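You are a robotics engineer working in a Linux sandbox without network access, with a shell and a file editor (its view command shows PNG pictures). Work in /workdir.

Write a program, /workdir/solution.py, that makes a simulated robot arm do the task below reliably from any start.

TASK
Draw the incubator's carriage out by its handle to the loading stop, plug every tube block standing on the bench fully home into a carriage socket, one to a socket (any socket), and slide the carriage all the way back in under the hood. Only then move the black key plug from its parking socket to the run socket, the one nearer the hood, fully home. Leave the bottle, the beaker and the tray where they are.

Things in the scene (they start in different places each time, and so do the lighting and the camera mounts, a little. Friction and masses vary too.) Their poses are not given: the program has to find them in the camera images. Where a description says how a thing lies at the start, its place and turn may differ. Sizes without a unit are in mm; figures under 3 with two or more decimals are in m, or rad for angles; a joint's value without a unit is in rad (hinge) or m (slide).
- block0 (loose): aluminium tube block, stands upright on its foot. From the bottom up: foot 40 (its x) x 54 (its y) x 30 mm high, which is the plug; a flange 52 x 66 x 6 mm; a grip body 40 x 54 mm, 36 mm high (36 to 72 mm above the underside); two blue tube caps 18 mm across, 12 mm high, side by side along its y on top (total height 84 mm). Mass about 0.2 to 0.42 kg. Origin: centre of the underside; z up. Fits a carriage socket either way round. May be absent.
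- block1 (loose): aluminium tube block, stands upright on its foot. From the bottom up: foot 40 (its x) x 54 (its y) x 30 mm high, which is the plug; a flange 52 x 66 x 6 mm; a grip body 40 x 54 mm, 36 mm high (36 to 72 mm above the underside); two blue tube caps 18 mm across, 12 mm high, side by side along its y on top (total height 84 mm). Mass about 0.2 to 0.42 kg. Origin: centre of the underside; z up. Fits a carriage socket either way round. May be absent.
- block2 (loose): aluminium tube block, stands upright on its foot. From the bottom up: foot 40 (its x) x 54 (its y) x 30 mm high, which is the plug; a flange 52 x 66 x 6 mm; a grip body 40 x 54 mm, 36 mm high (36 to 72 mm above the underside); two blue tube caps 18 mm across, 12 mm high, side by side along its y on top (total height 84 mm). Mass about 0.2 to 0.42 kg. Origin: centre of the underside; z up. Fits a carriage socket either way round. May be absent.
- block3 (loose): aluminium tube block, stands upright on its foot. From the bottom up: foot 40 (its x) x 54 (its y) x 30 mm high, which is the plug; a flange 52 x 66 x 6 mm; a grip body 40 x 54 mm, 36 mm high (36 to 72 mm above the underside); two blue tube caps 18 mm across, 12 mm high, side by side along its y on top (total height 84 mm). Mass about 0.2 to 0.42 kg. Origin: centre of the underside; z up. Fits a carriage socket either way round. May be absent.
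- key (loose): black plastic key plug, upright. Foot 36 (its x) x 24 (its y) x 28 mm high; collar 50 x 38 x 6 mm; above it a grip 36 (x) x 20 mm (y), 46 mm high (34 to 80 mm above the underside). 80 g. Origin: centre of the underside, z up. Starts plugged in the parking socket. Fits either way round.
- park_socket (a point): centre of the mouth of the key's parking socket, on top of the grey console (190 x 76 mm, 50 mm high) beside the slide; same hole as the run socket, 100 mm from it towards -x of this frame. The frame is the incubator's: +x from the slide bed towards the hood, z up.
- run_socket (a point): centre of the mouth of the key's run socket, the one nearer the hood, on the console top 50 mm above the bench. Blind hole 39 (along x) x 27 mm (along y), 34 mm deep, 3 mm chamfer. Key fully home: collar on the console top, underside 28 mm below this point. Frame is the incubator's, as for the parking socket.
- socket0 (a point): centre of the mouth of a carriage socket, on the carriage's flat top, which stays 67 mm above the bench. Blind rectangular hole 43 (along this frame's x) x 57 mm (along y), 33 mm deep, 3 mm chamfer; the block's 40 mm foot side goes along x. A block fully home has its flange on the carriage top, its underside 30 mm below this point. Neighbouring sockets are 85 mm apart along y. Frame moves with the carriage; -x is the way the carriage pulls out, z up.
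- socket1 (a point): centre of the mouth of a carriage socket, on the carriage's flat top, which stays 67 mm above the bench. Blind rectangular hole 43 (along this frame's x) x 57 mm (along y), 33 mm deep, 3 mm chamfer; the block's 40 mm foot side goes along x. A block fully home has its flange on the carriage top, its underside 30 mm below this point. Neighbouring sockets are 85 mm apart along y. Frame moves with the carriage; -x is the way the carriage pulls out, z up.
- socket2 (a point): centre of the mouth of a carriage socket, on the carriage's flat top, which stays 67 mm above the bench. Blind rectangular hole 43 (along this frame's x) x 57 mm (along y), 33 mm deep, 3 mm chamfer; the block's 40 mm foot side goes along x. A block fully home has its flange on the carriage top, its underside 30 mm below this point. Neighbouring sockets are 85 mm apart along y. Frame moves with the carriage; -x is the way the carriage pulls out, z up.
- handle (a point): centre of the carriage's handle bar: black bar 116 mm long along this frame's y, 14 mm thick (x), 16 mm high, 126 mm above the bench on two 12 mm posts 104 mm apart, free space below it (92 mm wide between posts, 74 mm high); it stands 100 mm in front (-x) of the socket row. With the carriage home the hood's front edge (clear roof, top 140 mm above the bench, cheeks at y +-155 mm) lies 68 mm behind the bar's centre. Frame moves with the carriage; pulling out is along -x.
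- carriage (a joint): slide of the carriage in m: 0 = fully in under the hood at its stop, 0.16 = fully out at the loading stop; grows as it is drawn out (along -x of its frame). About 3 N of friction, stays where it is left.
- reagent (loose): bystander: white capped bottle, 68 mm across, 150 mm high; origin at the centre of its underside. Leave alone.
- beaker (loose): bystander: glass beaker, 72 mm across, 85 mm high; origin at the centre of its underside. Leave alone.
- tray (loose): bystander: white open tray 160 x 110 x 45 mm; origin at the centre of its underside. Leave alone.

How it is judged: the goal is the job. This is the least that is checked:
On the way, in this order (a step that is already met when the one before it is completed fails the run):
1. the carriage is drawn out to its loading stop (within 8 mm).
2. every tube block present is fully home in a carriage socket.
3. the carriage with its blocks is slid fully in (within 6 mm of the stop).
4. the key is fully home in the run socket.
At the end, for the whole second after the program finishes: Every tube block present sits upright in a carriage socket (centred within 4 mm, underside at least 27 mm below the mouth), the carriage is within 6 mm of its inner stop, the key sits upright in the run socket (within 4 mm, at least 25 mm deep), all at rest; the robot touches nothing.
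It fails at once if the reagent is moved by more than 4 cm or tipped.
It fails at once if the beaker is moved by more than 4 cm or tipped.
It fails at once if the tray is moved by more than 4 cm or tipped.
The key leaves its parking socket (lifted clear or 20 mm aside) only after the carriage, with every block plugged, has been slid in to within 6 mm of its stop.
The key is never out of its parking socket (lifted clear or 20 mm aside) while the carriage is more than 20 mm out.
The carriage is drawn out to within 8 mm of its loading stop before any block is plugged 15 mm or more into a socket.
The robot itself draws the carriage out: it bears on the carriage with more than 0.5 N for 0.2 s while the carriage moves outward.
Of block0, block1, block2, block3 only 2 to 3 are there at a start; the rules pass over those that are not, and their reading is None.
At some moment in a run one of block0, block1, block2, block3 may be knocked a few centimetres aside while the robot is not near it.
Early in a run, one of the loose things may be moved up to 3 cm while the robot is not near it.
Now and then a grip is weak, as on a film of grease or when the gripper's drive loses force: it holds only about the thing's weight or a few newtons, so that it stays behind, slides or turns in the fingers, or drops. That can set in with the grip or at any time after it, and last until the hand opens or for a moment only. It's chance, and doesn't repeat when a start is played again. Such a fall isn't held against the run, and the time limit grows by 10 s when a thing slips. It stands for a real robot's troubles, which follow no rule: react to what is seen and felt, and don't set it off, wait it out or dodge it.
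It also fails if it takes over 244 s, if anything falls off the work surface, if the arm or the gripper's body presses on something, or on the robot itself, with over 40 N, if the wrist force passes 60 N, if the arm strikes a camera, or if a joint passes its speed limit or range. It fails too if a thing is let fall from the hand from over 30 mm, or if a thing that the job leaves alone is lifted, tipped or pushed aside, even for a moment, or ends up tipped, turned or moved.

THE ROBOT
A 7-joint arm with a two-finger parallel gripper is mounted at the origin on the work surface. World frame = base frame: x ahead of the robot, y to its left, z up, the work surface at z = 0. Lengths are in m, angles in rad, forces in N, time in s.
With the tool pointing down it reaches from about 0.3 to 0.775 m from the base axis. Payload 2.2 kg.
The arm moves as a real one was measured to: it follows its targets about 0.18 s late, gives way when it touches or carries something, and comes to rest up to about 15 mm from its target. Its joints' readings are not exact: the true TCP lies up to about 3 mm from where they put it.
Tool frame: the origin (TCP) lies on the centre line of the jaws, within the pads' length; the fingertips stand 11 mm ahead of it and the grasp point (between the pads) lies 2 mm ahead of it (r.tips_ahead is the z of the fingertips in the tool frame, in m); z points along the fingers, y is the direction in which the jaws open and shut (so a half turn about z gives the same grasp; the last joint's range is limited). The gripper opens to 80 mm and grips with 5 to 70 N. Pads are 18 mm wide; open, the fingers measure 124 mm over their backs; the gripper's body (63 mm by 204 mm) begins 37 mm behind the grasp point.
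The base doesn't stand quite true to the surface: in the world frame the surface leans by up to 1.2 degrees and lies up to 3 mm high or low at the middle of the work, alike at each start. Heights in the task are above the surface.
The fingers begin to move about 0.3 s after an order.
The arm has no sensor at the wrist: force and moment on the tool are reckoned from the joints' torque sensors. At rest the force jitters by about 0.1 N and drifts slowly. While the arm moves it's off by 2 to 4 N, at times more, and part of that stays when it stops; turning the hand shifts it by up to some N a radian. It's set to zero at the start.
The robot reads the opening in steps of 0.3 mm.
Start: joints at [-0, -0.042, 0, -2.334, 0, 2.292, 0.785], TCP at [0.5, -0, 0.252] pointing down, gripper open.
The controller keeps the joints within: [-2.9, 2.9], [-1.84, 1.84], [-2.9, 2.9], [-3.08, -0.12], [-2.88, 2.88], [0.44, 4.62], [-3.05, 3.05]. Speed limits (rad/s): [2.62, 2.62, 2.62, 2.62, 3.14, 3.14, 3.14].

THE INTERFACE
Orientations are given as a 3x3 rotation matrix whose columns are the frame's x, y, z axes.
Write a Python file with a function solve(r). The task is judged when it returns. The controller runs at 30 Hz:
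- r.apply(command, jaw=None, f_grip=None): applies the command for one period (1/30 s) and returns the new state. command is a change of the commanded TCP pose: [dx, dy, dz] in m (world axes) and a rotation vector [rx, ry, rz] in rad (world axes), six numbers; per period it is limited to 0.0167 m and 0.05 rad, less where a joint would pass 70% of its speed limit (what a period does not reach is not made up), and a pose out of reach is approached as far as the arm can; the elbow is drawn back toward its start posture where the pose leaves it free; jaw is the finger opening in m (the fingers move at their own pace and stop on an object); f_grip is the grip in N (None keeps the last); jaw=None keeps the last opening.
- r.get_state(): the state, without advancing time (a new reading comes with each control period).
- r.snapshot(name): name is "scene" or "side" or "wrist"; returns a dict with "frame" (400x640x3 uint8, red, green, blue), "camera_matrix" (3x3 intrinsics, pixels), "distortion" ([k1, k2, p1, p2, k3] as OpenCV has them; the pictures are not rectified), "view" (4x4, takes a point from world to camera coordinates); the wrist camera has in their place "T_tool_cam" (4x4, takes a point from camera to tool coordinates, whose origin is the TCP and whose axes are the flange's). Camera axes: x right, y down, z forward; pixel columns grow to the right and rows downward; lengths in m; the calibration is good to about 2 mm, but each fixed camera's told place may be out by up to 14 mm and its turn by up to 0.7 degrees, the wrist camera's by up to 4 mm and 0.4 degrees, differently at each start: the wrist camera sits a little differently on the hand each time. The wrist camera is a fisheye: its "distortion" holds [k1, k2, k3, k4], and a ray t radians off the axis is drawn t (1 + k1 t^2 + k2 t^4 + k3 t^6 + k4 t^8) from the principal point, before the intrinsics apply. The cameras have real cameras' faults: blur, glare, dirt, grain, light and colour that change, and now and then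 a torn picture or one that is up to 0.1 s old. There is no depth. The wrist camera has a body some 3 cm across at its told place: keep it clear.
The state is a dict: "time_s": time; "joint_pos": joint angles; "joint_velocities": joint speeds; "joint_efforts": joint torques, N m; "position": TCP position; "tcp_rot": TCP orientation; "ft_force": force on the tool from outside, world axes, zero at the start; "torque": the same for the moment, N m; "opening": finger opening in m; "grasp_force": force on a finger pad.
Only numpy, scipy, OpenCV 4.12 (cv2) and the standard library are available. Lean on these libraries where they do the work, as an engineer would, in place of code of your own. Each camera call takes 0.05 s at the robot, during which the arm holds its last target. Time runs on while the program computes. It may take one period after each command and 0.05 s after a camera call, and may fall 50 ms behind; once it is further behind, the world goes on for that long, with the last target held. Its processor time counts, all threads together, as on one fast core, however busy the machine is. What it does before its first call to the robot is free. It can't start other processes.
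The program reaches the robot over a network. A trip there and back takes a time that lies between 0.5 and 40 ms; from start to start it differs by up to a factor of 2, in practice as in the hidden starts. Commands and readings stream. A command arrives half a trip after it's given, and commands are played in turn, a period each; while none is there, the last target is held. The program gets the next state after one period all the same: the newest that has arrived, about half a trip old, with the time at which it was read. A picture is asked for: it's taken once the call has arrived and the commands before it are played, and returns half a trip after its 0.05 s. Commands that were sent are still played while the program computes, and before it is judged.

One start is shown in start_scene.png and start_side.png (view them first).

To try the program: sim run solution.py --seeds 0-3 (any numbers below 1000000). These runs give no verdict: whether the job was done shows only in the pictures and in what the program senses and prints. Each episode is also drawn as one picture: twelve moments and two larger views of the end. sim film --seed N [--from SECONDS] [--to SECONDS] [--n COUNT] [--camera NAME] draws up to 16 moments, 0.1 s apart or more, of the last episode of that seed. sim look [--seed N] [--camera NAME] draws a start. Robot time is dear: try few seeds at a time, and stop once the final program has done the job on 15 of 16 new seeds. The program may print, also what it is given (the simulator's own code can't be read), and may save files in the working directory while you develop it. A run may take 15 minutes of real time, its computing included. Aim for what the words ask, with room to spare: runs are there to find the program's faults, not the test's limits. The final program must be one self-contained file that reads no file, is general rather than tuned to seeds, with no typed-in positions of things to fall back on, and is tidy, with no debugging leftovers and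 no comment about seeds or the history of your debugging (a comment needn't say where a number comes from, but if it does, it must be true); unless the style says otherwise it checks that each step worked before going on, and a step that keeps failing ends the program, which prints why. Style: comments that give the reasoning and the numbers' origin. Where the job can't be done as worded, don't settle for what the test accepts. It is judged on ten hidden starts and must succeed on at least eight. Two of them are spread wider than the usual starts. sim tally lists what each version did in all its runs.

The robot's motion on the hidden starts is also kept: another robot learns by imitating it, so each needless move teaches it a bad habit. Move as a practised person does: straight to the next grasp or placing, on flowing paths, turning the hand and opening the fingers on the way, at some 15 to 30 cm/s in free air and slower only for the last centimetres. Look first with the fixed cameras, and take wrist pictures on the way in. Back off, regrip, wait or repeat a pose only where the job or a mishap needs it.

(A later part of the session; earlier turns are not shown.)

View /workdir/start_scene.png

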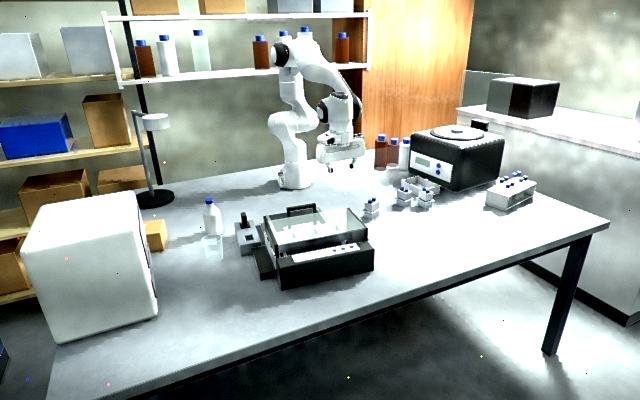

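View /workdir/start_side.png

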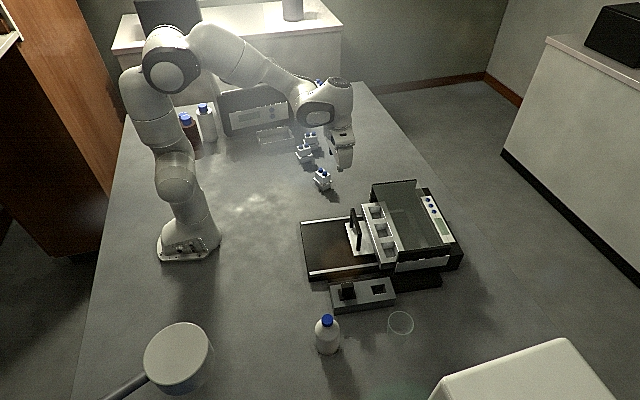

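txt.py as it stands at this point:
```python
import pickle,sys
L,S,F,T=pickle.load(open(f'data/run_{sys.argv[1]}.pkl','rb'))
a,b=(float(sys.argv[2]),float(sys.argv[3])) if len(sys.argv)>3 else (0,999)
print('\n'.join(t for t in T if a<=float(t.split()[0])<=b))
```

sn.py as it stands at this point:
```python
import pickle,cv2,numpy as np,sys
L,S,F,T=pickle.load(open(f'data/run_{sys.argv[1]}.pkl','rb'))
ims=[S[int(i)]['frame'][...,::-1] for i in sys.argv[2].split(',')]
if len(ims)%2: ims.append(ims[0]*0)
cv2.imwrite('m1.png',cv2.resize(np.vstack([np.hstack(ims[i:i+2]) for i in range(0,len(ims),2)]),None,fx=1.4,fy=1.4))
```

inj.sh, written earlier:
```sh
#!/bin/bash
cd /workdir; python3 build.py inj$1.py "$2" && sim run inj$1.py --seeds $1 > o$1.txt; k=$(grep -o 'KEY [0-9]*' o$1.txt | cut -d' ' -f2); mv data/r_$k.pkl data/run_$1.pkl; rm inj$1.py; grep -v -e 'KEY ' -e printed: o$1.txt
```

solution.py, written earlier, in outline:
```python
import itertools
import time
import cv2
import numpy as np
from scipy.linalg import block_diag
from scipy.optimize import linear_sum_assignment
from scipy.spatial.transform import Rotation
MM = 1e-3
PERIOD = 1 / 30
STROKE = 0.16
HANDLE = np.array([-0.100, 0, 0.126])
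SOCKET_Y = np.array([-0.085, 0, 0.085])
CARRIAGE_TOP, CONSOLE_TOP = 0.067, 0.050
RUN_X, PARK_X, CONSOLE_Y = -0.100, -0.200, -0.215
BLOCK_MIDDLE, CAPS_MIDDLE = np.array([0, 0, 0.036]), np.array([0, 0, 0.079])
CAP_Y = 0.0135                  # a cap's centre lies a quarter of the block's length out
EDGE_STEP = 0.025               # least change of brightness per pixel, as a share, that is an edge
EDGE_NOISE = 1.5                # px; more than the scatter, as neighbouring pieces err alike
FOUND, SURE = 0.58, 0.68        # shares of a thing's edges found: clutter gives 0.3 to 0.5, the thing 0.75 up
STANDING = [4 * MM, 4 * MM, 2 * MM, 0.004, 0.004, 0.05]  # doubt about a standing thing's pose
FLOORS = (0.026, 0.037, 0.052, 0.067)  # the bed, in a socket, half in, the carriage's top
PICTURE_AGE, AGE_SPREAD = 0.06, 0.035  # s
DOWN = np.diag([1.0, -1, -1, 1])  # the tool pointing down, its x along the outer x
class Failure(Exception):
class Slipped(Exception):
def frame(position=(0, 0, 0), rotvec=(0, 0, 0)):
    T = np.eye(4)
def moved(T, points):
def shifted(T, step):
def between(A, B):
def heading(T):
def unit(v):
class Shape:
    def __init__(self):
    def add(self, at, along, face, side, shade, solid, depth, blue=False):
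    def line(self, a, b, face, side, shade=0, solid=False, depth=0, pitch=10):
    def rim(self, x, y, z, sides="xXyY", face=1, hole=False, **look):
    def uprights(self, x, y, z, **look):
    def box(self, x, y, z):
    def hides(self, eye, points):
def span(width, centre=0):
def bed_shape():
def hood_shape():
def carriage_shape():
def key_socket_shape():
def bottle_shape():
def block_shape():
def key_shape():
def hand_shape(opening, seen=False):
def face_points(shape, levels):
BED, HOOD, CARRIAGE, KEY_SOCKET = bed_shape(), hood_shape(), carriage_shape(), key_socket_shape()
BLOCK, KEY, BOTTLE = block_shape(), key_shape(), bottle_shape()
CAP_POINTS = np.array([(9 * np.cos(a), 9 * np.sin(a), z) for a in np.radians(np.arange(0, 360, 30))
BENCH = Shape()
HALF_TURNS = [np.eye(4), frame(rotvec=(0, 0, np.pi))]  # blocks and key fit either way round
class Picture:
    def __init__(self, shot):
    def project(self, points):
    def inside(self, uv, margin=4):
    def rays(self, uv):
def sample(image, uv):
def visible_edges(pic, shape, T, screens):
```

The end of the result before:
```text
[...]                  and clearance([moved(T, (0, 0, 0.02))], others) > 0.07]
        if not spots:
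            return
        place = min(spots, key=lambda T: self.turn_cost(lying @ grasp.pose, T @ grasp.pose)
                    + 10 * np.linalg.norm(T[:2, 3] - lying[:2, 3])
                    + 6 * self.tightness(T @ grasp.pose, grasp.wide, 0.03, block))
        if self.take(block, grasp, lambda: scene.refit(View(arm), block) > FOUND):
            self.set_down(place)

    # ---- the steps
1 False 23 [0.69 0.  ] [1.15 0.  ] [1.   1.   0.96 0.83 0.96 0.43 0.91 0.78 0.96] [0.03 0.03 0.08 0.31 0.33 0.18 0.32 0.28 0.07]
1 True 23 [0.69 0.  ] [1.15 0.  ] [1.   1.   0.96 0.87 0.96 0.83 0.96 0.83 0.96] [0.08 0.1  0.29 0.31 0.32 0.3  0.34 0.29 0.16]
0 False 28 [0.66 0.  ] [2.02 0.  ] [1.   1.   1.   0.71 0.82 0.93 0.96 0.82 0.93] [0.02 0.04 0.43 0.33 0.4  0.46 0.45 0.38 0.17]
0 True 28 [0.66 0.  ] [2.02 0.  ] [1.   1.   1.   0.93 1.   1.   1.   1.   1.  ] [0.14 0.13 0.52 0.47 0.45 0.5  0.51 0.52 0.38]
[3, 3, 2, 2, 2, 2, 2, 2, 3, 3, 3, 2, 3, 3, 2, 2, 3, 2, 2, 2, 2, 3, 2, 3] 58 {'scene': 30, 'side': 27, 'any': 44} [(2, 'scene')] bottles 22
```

```bash
cd /workdir; export OPENBLAS_NUM_THREADS=1; ./inj.sh 24 "[('block',0.5,1,1),('key',0.2,1,1)]" & sleep 2; python3 build.py inj25.py; cat >> inj25.py <<'P'
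_plug=Job.plug
def plug(self,home,depth):
    if self.scene.held.shape is KEY and not hasattr(self,'miss'):
        self.miss=1;return _plug(self,lambda:frame((0,.008,0))@home(),depth)
    return _plug(self,home,depth)
Job.plug=plug
P
sim run inj25.py --seeds 25 > o25.txt; wait; k=$(grep -o 'KEY [0-9]*' o25.txt | cut -d' ' -f2); mv data/r_$k.pkl data/run_25.pkl; cat o25.txt; for s in 24 25; do python3 txt.py $s 8 100| grep -v -e '  inc' -e travel -e PRINT | awk '/held/{k=$2; if(k==p && $0 !~ /\] (0\.[89]|1\.0)/) next; p=k} {print}' | cut -c1-150 | head -70; done
```

```text
seed 24: ran (48.01 s, 0.55 s of it while the program computed)
  peaks (forces smoothed over 0.04 s; joint_speed as a share of its limit): {'wrist_N': 11.16, 'joint_speed': 0.53}
    6.4 the carriage is out
    14.8 a block is plugged into socket 0
    23.7 a block is plugged into socket 2
    32.6 a block is plugged into socket 1
    38.5 the carriage is in
    46.5 done: blocks plugged, carriage in, key in the run socket
seed 24 drawn, picture: /workdir/pics/film_73_24.png
1 run
seed 25: ran (75.97 s, 0.75 s of it while the program computed)
  peaks (forces smoothed over 0.04 s; joint_speed as a share of its limit): {'wrist_N': 13.05, 'joint_speed': 0.45}
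  printed:
    6.1 the carriage is out
    14.7 a block is plugged into socket 0
    17.9 a block is 35 mm from where it was last seen
    26.6 a block is plugged into socket 1
    35.6 caught on the socket's rim
    38.6 a block is plugged into socket 2
    44.6 the carriage is in
    51.3 caught on the socket's rim
    54.7 caught on the socket's rim
    57.7 caught on the socket's rim
    60.7 caught on the socket's rim
    70.6 caught on the socket's rim
    74.4 done: blocks plugged, carriage in, key in the run socket
    KEY 68094722
seed 25 drawn, picture: /workdir/pics/film_74_25.png
1 run
  8.58   stand[6] at [-109.  212.    0.] [119  96] 0.81 dx [ -0.3   2.9  -1.9  -0.3  -0.3  -4.  -16.6] v 29
  8.58 hover seen True change [ 2.9  0.2 -1.1 -0.7  0.4 -4.1]
  9.75 closed 53.8 force 50.0 err [ 0.6 -0.8  0.1 -5.5 -1.9  2. ]
 10.25 INJECT ('block', 0.5, 1, 1) at [-101.  211.   58.]
 11.72   held[7] [102  85] 0.83 dx [ 0.3 -3.6  3.4  0.7 -4.5  1.5] at [-1.1 -3.6 66.4] grip 50.0
 12.62   held[8] [102  86] 0.84 dx [-0.2 -3.6  4.   0.4 -1.8 -0.3] at [-1.4 -3.6 67.1] grip 50.0
 12.92 hover seen True change [-1.6  2.2 -0.3 -2.4  6.3 -1.2]
 14.32 lowered short 0.0 off [-0.2  1.4  0.  -3.6  1.3  6.2] force [-1.   1.3 -1.9] err [ 0.6  1.8  4.  -3.6  1.2  6.2]
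 14.32   held[9] [89 71] 0.80 dx [-0.  -2.5  3.5 -1.1 -2.2  2. ] at [-1.2 -2.4 66.5] grip 50.0
 14.32 seen short 1.0 off [-0.2 -0.8  1.  -6.8  1.   3.5]
 14.85 choose cost 4.30 blk [-314.  361.    1.] lean 0.00 of 1 grasp 0 socket 2
 17.18   stand[10] at [-134.  397.    0.] [133 104] 0.78 dx [ 0.1 -1.7  1.9  0.4  0.4 45.  12.1] v 229
 17.22   stand[10] at [-313.  368.    0.] [140 102] 0.73 dx [-0.4 -0.9 -0.5  0.   0.4 -7.9 -7.8] v 229
 18.18   stand[11] at [-314.  361.    0.] [120  96] 0.80 dx [-3.8  3.2  2.   0.1 -0.2  8.3 14.3] v 29
 18.18 hover seen True change [ 1.3  4.8  1.3  0.1 -0.2  8.3]
 19.35 closed 53.8 force 50.0 err [ 0.1  0.5 -0.1  0.7  0.3  1.4]
 21.06   held[12] [96 86] 0.90 dx [-0.3 -2.1 -0.4 -0.   1.5 -0.7] at [ 0.3 -2.1 62.5] grip 50.0
 21.79   held[13] [96 92] 0.96 dx [-0.3 -2.2 -0.4  0.1  5.1 -0.2] at [ 0.5 -2.2 62.6] grip 50.0
 21.82 hover seen True change [1.4 0.  1.9 1.1 4.6 0.7]
 23.29 lowered short -0.2 off [-0.   1.1 -0.2  0.7 -3.2  1.9] force [-0.7  1.   0.4] err [ 0.5  1.2  3.8  0.7 -3.2  1.9]
 23.29   held[14] [81 78] 0.96 dx [-0.2 -2.2 -0.4 -0.5  9.2  0.3] at [ 0.8 -2.1 62.6] grip 50.0
 23.29 seen short -0.3 off [ 0.1  0.5 -0.3 -0.9 -6.7  1.8]
 23.73 choose cost 2.13 blk [-134.  399.    2.] lean 0.00 of 1 grasp 2 socket 1
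 25.60   stand[15] at [-137.  396.    0.] [118  74] 0.63 dx [  0.5   0.3  -0.2  -0.1   0.  -58.6   0.2] v 234
 26.33   stand[16] at [-134.  399.    0.] [125 108] 0.86 dx [  3.4   3.2   1.1  -0.6   1.1 -17.5   6. ] v 20
 26.33 hover seen True change [ -3.6  -3.1  -0.8   0.9  -0.8 -17.4]
 27.50 closed 53.8 force 50.0 err [ 0.1 -0.2 -0.2 -3.1 -0.8  2.8]
 29.50   held[17] [95 92] 0.97 dx [-1.  -2.1 -0.8  1.8  7.8 -0.7] at [-0.7 -2.3 62.1] grip 50.0
 30.71   held[18] [95 88] 0.93 dx [-0.8 -2.2 -0.9  2.6  8.1 -2.3] at [-0.5 -2.4 61.9] grip 50.0
 30.74 hover seen True change [-0.3 -0.9 -0.4 -2.6  3.3 -2.2]
 32.14 lowered short -0.1 off [ 1.1  0.1 -0.1  8.1 -4.  -2.9] force [-1.5  1.1 -1.4] err [ 1.6 -0.3  3.9  8.1 -3.9 -2.8]
 32.14   held[19] [80 76] 0.95 dx [-0.8 -2.1 -1.   0.6  7.6 -1.9] at [-0.5 -2.2 61.8] grip 50.0
 32.14 seen short -0.1 off [ 0.8 -0.6 -0.1  4.4 -3.2 -3.7]
 35.32 hover seen True change [ 0.1 -3.7  0.1  1.6  0.2 -0.1]
 36.38 closed 14.0 force 30.3 err [-1.   0.9  0.1 -0.2  1.1  1.5]
 38.05 slid -158.7 of 158.2 felt True behind 4.7 open 14.0
 38.48 key grasp 3 bottles [array([-423., -380.])]
 40.49 hover seen True change [-1.3  0.2 -0.3  0.1 -0.1 -1.7]
 41.66 closed 35.8 force 30.0 err [ 1.  -1.9  0.5  0.5  0.9 -2.1]
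 41.86 INJECT ('key', 0.2, 1, 1) at [-199. -215.   23.]
 43.20   held[26] [51 43] 0.84 dx [ 1.5  0.5  0.9 -1.   1.5  1.2] at [-0.2  0.6 69.4] grip 29.9
 43.23 hover seen True change [ 0.5  1.   0.4  1.8 -1.5  0.8]
 44.63 lowered short 4.2 off [-0.5 -0.8  4.2 -5.1 -1.   0.9] force [-0.7  2.4  3.8] err [ 0.1 -0.3  8.2 -5.1 -1.   0.9]
 44.63   held[27] [42 37] 0.88 dx [ 1.9  0.5 -0.1 -0.9  5.2  1.4] at [ 0.5  0.5 68.3] grip 30.0
 44.63 seen short 5.1 off [-0.3 -1.8  5.1 -8.4 -0.8  0.8]
 45.23 lowered short 5.1 off [ -0.3  -1.9   5.1 -10.4   0.1   1.6] force [-1.3  3.2  4.9] err [-0.   0.3  9.1 -2.   0.8  0.8]
 45.23   held[28] [42 37] 0.88 dx [ 1.9  0.5 -0.2 -0.7  5.9  0.9] at [ 0.5  0.5 68.3] grip 30.0
 45.23 seen short 5.2 off [ -0.3  -2.    5.2 -11.    0.4   2. ]
 46.50   stand[29] at [-100. -215.   22.] [57 52] 0.91 dx [  0.   -0.4   0.7 -15.4   3.2  -4.3  -0.2] v 1
  8.01   stand[5] at [-112.  310.    0.] [108  54] 0.50 dx [-0.   0.2  0.3 -0.1  0.2 -0.1  4.9] v 251
  8.74   stand[6] at [-115.  310.    0.] [125 112] 0.90 dx [-2.7  1.4  0.1 -0.2  0.5  5.5  0.2] v 21
  8.74 hover seen True change [ 3.   0.6 -0.1  0.4 -0.   5.5]
  9.91 closed 53.8 force 50.0 err [ 0.4 -0.1  0.1 -2.9 -1.2  0.3]
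 11.84   held[7] [96 93] 0.97 dx [-0.6 -1.4 -0.6 -0.9 10.3  1.4] at [-0.2 -1.3 62.6] grip 38.0
 12.78   held[8] [96 90] 0.94 dx [-0.8 -1.4 -0.5 -0.8 10.5  0.8] at [-0.3 -1.3 62.7] grip 38.0
 12.81 hover seen True change [ 1.6 -0.4 -1.8 -3.3 -3.   0.7]
 14.24 lowered short -0.6 off [ 0.1  0.1 -0.6  4.3 -4.2 -4.4] force [-1.9  2.1 -1.6] err [ 0.6 -0.1  3.4  4.2 -4.4 -4.3]
 14.24   held[9] [79 77] 0.97 dx [-1.8 -1.  -1.4 -1.9  5.5  1.9] at [-1.6 -0.8 61.7] grip 38.0
 14.24 seen short -0.7 off [-0.6 -1.2 -0.7  2.3 -0.4 -5.6]
 14.68 choose cost 3.05 blk [-192.  558.    2.] lean 0.00 of 2 grasp 2 socket 1
 17.88   stand[10] at [-205.  590.    0.] [133  81] 0.61 dx [   0.8   -1.     1.9    0.3   -0.1 -145.    -0.4] v 235
 19.18   stand[11] at [-206.  590.    0.] [125  64] 0.51 dx [-1.8 10.4  0.3 -0.5 -0.3 -5.7  3.7] v 24
 19.25   stand[11] at [-204.  579.    0.] [124  99] 0.80 dx [-1.7 -1.1  3.6 -0.3  0.5 53.4 26.2] v 24
 19.25 hover seen True change [ 2.5 -9.9  2.   0.6 -0.5  3.9]
 19.65   stand[12] at [-203.  581.    0.] [132  99] 0.75 dx [ 1.4  0.2  2.7  0.   0.  -0.2  2.9] v 13
 19.65 hover seen True change [-1.4 -0.4 -1.  -0.3  0.4 -0.2]
 20.82 closed 53.8 force 50.0 err [ 0.7 -0.6  0.3  1.   2.3  0.7]
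 23.42   held[13] [91 79] 0.87 dx [ 0.9 -0.8 -2.7 -0.5 12.8  4. ] at [ 1.2 -0.8 60.7] grip 50.0
 24.68   held[14] [93 79] 0.85 dx [ 1.  -0.8 -2.8 -0.8 10.6  4.2] at [ 1.2 -0.8 60.6] grip 50.0
 24.72 hover seen True change [ 0.8 -0.2  0.9  0.4 -1.2 -0.2]
 26.15 lowered short -0.7 off [ 0.4 -0.2 -0.7 -0.9 -3.7  2.1] force [-1.7  0.7 -1.8] err [ 1.  -0.1  3.3 -1.1 -3.6  2.1]
 26.15   held[15] [65 58] 0.89 dx [ 0.8 -0.8 -2.8 -1.3  2.6  2. ] at [ 0.5 -0.7 60.6] grip 49.9
 26.15 seen short -1.1 off [-0.6 -0.9 -1.1 -3.6  5.1  3.8]
 26.58 choose cost 3.74 blk [-292.  412.    1.] lean 0.00 of 1 grasp 2 socket 2
 29.89   stand[17] at [-292.  412.    0.] [120  98] 0.82 dx [  1.3  -4.    1.1   0.1   0.5 -10.9   6. ] v 23
 29.89 hover seen True change [  2.    3.7   0.3  -0.2  -0.1 -10.9]
 31.06 closed 53.8 force 50.0 err [0.  0.5 0.  0.4 0.4 0.5]
 32.83   held[18] [92 79] 0.86 dx [-0.9 -0.8 -1.5  0.9 -2.1  2. ] at [-0.6 -0.8 61.6] grip 50.0
 33.66   held[19] [92 85] 0.92 dx [-0.8 -0.8 -1.5 -0.1  0.6  1.2] at [-0.3 -0.8 61.5] grip 50.0
 33.69 hover seen True change [ 1.3  0.5 -1.   2.4 -1.1 -1.8]
 35.59 rim short 30.1 off [ 0.3  0.2 30.1  1.1 -2.8  1.6] force [-4.  -0.7  9.9]
 36.66   held[20] [92 86] 0.93 dx [-0.9 -0.8 -1.5  0.6  0.7  1.2] at [-0.4 -0.9 61.6] grip 50.0
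 36.69 hover seen True change [-0.4 -0.6  1.2 -2.1  1.6 -0.1]
 38.16 lowered short -0.0 off [ 0.3 -1.1 -0.   2.8 -0.5 -4. ] force [-2.4  0.4  1.1] err [ 1.  -1.2  4.   2.8 -0.6 -4. ]
 38.16   held[21] [76 74] 0.97 dx [-0.9 -0.8 -1.4  0.3  5.   2.2] at [-0.1 -0.9 61.6] grip 50.0
 38.16 seen short -0.1 off [ 0.6 -1.  -0.1  2.5 -4.6 -5.1]
 41.40 hover seen True change [ 0.8 -0.7  0.6 -2.4  1.3  0.8]
 42.47 closed 14.0 force 30.1 err [-0.9 -0.   0.1  0.2 -0.3  3.1]
 44.17 slid -160.3 of 159.4 felt True behind 4.7 open 14.0
 44.60 key grasp 3 bottles [array([-426., -368.])]
 46.63 hover seen True change [-1.   0.2 -0.5  0.   2.3 -2.9]
 47.80 closed 35.8 force 30.0 err [ 0.7 -0.8  0.2  0.2  0.3 -1.1]
 49.33   held[28] [51 40] 0.78 dx [-0.4 -0.3  0.2  0.4 -2.6  0.1] at [-1.3 -0.3 68.3] grip 30.0
 49.40 hover seen True change [-0.4 -1.1 -0.7 -2.1  0.4  0.3]
 51.30 rim short 28.3 off [ 0.3 -0.1 28.3 -1.5 -1.7 -0.4] force [-0.8  2.9  6.2]
 52.38   held[29] [51 41] 0.80 dx [-0.4 -0.3  0.1  0.4 -2.7  0. ] at [-1.3 -0.3 68.3] grip 30.0
 52.48   held[29] [51 46] 0.90 dx [  0.4  -0.3   4.4   0.2 -15.3  -0.1] at [-1.3 -0.3 67.6] grip 30.0
 52.61   held[29] [51 43] 0.84 dx [ 1.2 -0.4 -0.8  0.3 34.7 -0. ] at [-2.  -0.4 67.2] grip 30.0
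 52.64   held[29] [51 42] 0.82 dx [-0.2 -0.3  0.   0.2 -6.7 -0. ] at [-1.4 -0.3 68.2] grip 30.0
 52.71   held[29] [49 40] 0.82 dx [ 0.4 -0.3 -5.3  0.3 28.7 -0.2] at [-7.8 -0.3 67.4] grip 30.0
 52.74   held[29] [51 45] 0.88 dx [ 0.2 -0.3 -5.1  0.2 45.9  0.1] at [-2.  -0.3 68. ] grip 30.0
 52.77 hover seen True change [  0.1   0.7  -0.7 -12.5   0.6  -0.1]
 54.67 rim short 29.1 off [-0.7 -1.1 29.1 -1.  -1.1  0.3] force [-2.2  1.9  8.4]
 55.74   held[30] [51 46] 0.90 dx [-0.1 -0.1  0.2  0.2  0.1  0.1] at [-1.5 -0.4 67.8] grip 30.0
 55.77 hover seen True change [ 0.  -0.1  0.2  0.1  0.5  0.2]
 57.67 rim short 28.9 off [-0.1  1.2 28.9 -0.1 -0.7  0.1] force [-3.8  1.9  7.1]
 58.74   held[31] [51 47] 0.92 dx [-0.2 -0.1  0.3  0.1  1.7  0.5] at [-1.4 -0.4 67.8] grip 30.0
 58.77 hover seen True change [-0.  -0.1  0.   1.6  0.   0.3]
 60.67 rim short 28.9 off [-0.7 -2.9 28.9 -2.1 -0.4 -1.6] force [-2.1  1.4  7.9]
 64.81   stand[32] at [-200. -215.   22.] [49 29] 0.59 dx [  1.6   2.   -1.4 -74.5  84.2   2.   -0.8] v 10
 64.81   stand[32] at [-200. -215.   34.] [50 22] 0.44 dx [ -1.7  -0.1   4.1 -42.6 -51.4  -7.2   0.6] v 10
 64.81   stand[32] at [-200. -215.   46.] [50 25] 0.50 dx [ -1.4  -1.    0.2 -17.3 -16.4  -8.7   1.5] v 10
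 64.81   stand[32] at [-100. -215.   22.] [51 29] 0.57 dx [ -1.8   1.8  -0.8 -62.9 -62.8  -5.6   4. ] v 10
 64.81   stand[32] at [-100. -215.   34.] [50 25] 0.50 dx [  0.9  -0.8   6.1 -49.7  71.2   2.5  -4.7] v 10
 64.81   stand[32] at [-100. -215.   46.] [50 28] 0.56 dx [  0.7  -1.5   2.6 -12.5  52.2   4.8  -2.8] v 10
 64.81   stand[32] at [-150. -215.   50.] [58 57] 0.98 dx [-0.1  0.   0.5  8.6  6.  -4.  -0.6] v 10
 64.81   stand[32] at [-150. -215.   50.] [58 53] 0.91 dx [   0.1    0.3    0.1   12.     2.7 -148.3    0.1] v 10
 64.81   stand[32] at [-148. -215.   50.] [58 52] 0.90 dx [  1.4   0.5   0.5  -2.3   1.4 129.3   0.6] v 10
 64.81 key grasp 3 bottles [array([-426., -368.])]
```

```bash
cd /workdir; export OPENBLAS_NUM_THREADS=1; python3 txt.py 25 64.9 100| grep -v -e travel | awk '/held/{k=$2; if(k==p && $0 !~ /\] (0\.[89]|1\.0)/) next; p=k} {print}' | cut -c1-170; python3 txt.py 24 0 8 | cut -c1-140; python3 sn.py 24 1,3; python3 - <<'P'
import pickle,numpy as np
import solution as so
np.set_printoptions(suppress=True,precision=1,linewidth=220)
L,S,F,T=pickle.load(open('data/run_24.pkl','rb'))
for l in L[::2]:
    if 43.7<l['time_s']<45.5:
        P=np.eye(4);P[:3,:3]=l['tcp_rot'];P[:3,3]=l['position'];print('%.2f'%l['time_s'],'%.1f'%(l['position'][2]*1e3),(so.tool_coordinates(P)-l['exp'])*1e3,np.array(l['ft_force']),np.array(l['torque'])*1e3)
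P
```

View /workdir/m1.png

```text
 65.97   inc[33] [ 4  4 66 56 24 21 24 19] dx [-0.2  0.8 -0.1  0.1  0.3 -1.3 -0. ] mount [ 2.2 -0.9 -0.5 -4.3 -0.8  7.5] age 1 v 22 q -0.4
 66.04   stand[33] at [-150. -215.   50.] [57 48] 0.84 dx [  0.9   0.7  -0.9   0.7   1.2 -12.8  -4.4] v 22
 66.04 hover seen True change [  0.2   2.2  -1.4  -8.   -4.1 -14. ]
 67.21 closed 35.8 force 29.9 err [-0.1  1.2 -0.   3.6 -0.8  0.3]
 68.71   held[34] [51 41] 0.80 dx [-0.2 -0.5 -2.5  1.4  5.3 -2.7] at [ 1.6 -0.6 65.6] grip 29.9
 68.74   inc[34] [ 2  2 62 60 24 18 12 12] dx [ 0.   0.7  0.5 -0.3  0.6  0.3  0.1] mount [ 2.2 -1.  -0.5 -4.6 -0.8  7. ] age 34 v 28 q -0.3
 68.74 hover seen True change [-0.3  0.5 -1.8  5.1  1.8 -2.4]
 70.64 rim short 28.6 off [-0.2 -1.3 28.6 -2.8 -1.1  0.8] force [-3.3  1.2  7.8]
 70.64 PRINT caught on the socket's rim
 71.72   held[35] [51 44] 0.86 dx [-0.2 -0.5 -2.4  1.4  6.1 -2.7] at [ 1.7 -0.6 65.6] grip 29.9
 71.75   inc[35] [ 2  2 62 60 24 22 12 12] dx [ 0.   0.2  0.2 -0.2  0.3  0.3 -0. ] mount [ 2.2 -1.  -0.5 -4.6 -0.9  7. ] age 10 v 20 q -0.3
 71.75 hover seen True change [0.1 0.2 0.3 0.6 0.3 0.3]
 73.15 lowered short 0.6 off [ 0.2  0.6  0.6 -1.6  0.3  3.2] force [-1.6  1.4  2.9] err [ 1.   0.8  4.5 -1.5  0.3  3.2]
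 73.15   held[36] [51 49] 0.96 dx [-0.1 -0.8 -2.5 -1.2  7.7 -2.7] at [ 1.9 -0.7 65.5] grip 29.9
 73.15   inc[36] [ 0  0 53 43 24 21  0  0] dx [ 0.   0.4  0.2 -0.5  0.5 -0.4  0. ] mount [ 2.2 -1.  -0.5 -4.9 -0.9  7. ] age -1 v 1 q -0.3
 73.15 seen short 0.3 off [ 0.4 -0.   0.3 -2.7  2.4  3.7]
 74.42   inc[37] [15 14 70 68 24 22 57 50] dx [-0.2 -0.5 -0.2 -0.2  0.7  0.   0.2] mount [ 2.2 -1.1 -0.5 -5.1 -0.9  7. ] age 1 v 4 q -0.2
 74.42   stand[37] at [-100. -215.   22.] [57 50] 0.88 dx [ 0.  -0.2  0.8  5.5 -0.1  7.9 -0.1] v 4
 74.42 PRINT done: blocks plugged, carriage in, key in the run socket
  0.00   inc[1] [ 92  83 106  89  54  53  24  24] dx [-0.3  0.5 -0.  -4.4 -2.7  2.4 -0.3] mount [ 0.1 -0.1 -0.  -0.2 -0.4  0.2] age 0 v 0 q 
  0.00   stand[1] at [-109.  210.    0.] [118  99] 0.84 dx [-1.8 -0.1 -0.8  0.1  0.4 16.2  0.1] v 0
  0.00   stand[1] at [-138.  383.    0.] [113  34] 0.30 dx [-2.3  3.7 -1.3 -0.3 -0.  23.5 -0. ] v 0
  0.00   stand[1] at [-313.  357.    0.] [120 107] 0.89 dx [-4.5 -0.1  0.6 -0.1 -0.2 11.3  0.1] v 0
  0.00   stand[1] at [-139.  391.    0.] [118  66] 0.56 dx [ 0.5 -0.6  0.9 14.8 14.7 70.3  0. ] v 0
  0.00   stand[1] at [-141.  391.    0.] [131  80] 0.61 dx [  0.1   0.4   1.1 -17.6   8.6 -40.2  -0. ] v 0
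  0.00   stand[1] at [-137.  351.    0.] [112  44] 0.39 dx [  0.1  -0.2   0.  -19.9  -6.1  44.9  -0. ] v 0
  0.00   stand[1] at [-138.  395.    0.] [119  67] 0.56 dx [ 0.5  0.1 -0.2 -6.9 14.3 50.3  0. ] v 0
  0.00   stand[1] at [-140.  393.    0.] [131  78] 0.60 dx [ -0.3   0.2   0.6  -6.9   5.3 -45.6   0. ] v 0
  0.00   stand[1] at [-136.  391.    0.] [126  59] 0.47 dx [-0.3 -0.6  0.5 25.8  2.2 22.3  0. ] v 0
  0.50 travel top 0 rise -86 across [   79.   -67.     2.   -22.    -8. -1563.] up 0.75 wait 0.00 span 2.29 sink 1.25 down 1.14
  2.10   inc[2] [137 102  74  55   1   1   0   0] dx [-0.2 -3.7 -0.4  1.2 -0.1  4.6  0.1] mount [-0.4  1.2  0.3 -1.5 -1.2  0.5] age 3 v 110 
  3.00   inc[3] [130 114  60  56   0   0   0   0] dx [-1.  -3.9 -0.5 -4.2 -0.1  2.2  0.2] mount [-0.2  1.3  0.3 -2.7 -0.8 -0. ] age -2 v 20 
  3.00 hover seen True change [-1.2 -3.6 -0.5 -4.2 -0.1  2.2]
  4.07 closed 14.0 force 30.3 err [-0.4  0.4  0.1 -0.9  1.3 -3.3]
  5.93 slid 119.1 of 115.3 felt True behind 3.8 open 14.0
  5.93   inc[4] [121 108  53  50   0   0   0   0] dx [-1.   1.9  0.3  2.2 -3.1 -4.1 -0.7] mount [-0.4  1.3  0.3 -4.  -1.4  5. ] age -1 v 0 q
  6.38 PRINT the carriage is out
  6.38 choose cost 2.72 blk [-109.  212.   -1.] lean 0.00 of 2 grasp 0 socket 0
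  6.38 travel top 34 rise -11 across [152. 214.  -3.   1.   4. -32.] up 0.75 wait 0.25 span 1.59 sink 1.15 down 0.79
  7.88   inc[5] [58 31 34 29  0  0  0  0] dx [ 0.5 -1.2 -1.  -1.1  0.1 -1.8 -0. ] mount [-0.4  1.4  0.3 -2.9 -1.   6.5] age -2 v 246 q 159.3
  7.94   stand[5] at [-110.  206.    0.] [112  56] 0.50 dx [-2.1  0.8 -0.5 -0.2  0.3 -7.  -1. ] v 246
43.73 124.4 [ 0.2 -0.3 -1.3 -1.4  1.5  0.3] [ 1.6  2.4 -1.3] [  31.6  -79.8 -195.2]
43.80 122.3 [ 0.2 -0.1 -1.4 -1.3  1.7  0.5] [2.1 0.7 0.1] [ 116.2 -116.4 -297. ]
43.87 120.3 [ 0.2 -0.1 -1.3 -1.5  1.5  0.6] [ 1.4  0.5 -0.5] [  53.9  -96.6 -200.6]
43.93 118.3 [ 0.2 -0.1 -1.1 -1.8  1.3  0.5] [ 0.4  2.  -1. ] [ 19.8 -49.6 -25.2]
44.00 116.4 [ 0.2 -0.  -1.  -1.9  1.2  0.6] [ 1.1  2.3 -1.3] [   5.1  -64.3 -125.3]
44.07 114.5 [ 0.1  0.  -0.9 -2.   1.3  0.6] [ 1.2  2.9 -0.9] [  54.8  -81.1 -121.1]
44.13 112.2 [ 0.   0.1 -1.1 -2.1  1.5  0.7] [1.1 2.9 0.4] [ 150.2  -79.7 -124.9]
44.20 108.7 [-0.1  0.2 -1.2 -2.3  1.6  0.7] [ 1.2  1.8 -1.4] [-205.3  -46.6 -138.9]
44.27 104.2 [-0.2  0.3 -1.3 -2.7  1.5  0.9] [ 1.   1.9 -0.4] [-85.9 -49.2 -59.7]
44.33 99.3 [-0.3  0.3 -1.1 -3.2  1.3  0.9] [1.  1.3 0.3] [ 61.1 -67.3 -89.7]
44.40 98.1 [ 0.  -0.3  2.3 -4.9 -0.5  0.9] [1.2 1.3 0.2] [ -65.6 -146.6  -55.3]
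44.47 98.0 [ 0.2 -0.4  5.8 -5.1 -1.   0.8] [-1.   2.6  3.4] [129.2 393.9  10.3]
44.53 98.0 [ 0.1 -0.3  7.7 -5.1 -1.   0.9] [-0.7  2.5  2.8] [162.6 297.2   2.2]
44.60 98.0 [ 0.1 -0.3  8.2 -5.1 -1.   0.9] [-0.7  2.4  3.6] [149.9 315.6  -5.2]
44.73 97.9 [-0.   0.  -0.   0.   0.1 -0. ] [-0.7  2.4  4. ] [143.7 314.7 -13. ]
44.80 97.9 [-0.   0.   0.3  0.   0.  -0. ] [-0.7  2.5  3.9] [154.3 324.   -6.2]
44.87 98.0 [-0.   0.   1.4 -0.5  0.2  0.7] [-0.9  3.1  3.9] [315.5 275.6  30.5]
44.93 98.0 [ 0.   0.1  3.4 -1.2  0.4  1.2] [-1.2  3.2  4.4] [370.7 323.   71.9]
45.00 98.0 [ 0.   0.2  5.6 -1.6  0.6  1. ] [-1.2  3.4  4.7] [387.  346.7  45.4]
45.07 98.0 [-0.   0.2  7.6 -1.8  0.7  0.8] [-1.3  3.2  4.8] [402.8 365.7  55.9]
45.13 97.9 [-0.   0.2  8.8 -1.9  0.8  0.8] [-1.4  3.1  4.7] [376.3 377.   55. ]
45.20 98.0 [-0.   0.2  9.1 -2.   0.8  0.8] [-1.3  3.2  4.7] [390.9 385.6  61.7]
45.33 98.0 [ 0.  -0.   0.  -0.1  0.  -0. ] [-1.5  3.1  5. ] [414.7 388.   68.1]
45.40 98.0 [ 0.  -0.   0.1 -0.2 -0.   0. ] [-1.3  2.8  4.6] [363.8 369.3  66.7]
45.47 98.1 [ 0.1  0.1  0.2 -0.5 -0.   0.7] [0.3 2.  1.3] [161.4 -74.4  41.5]
```

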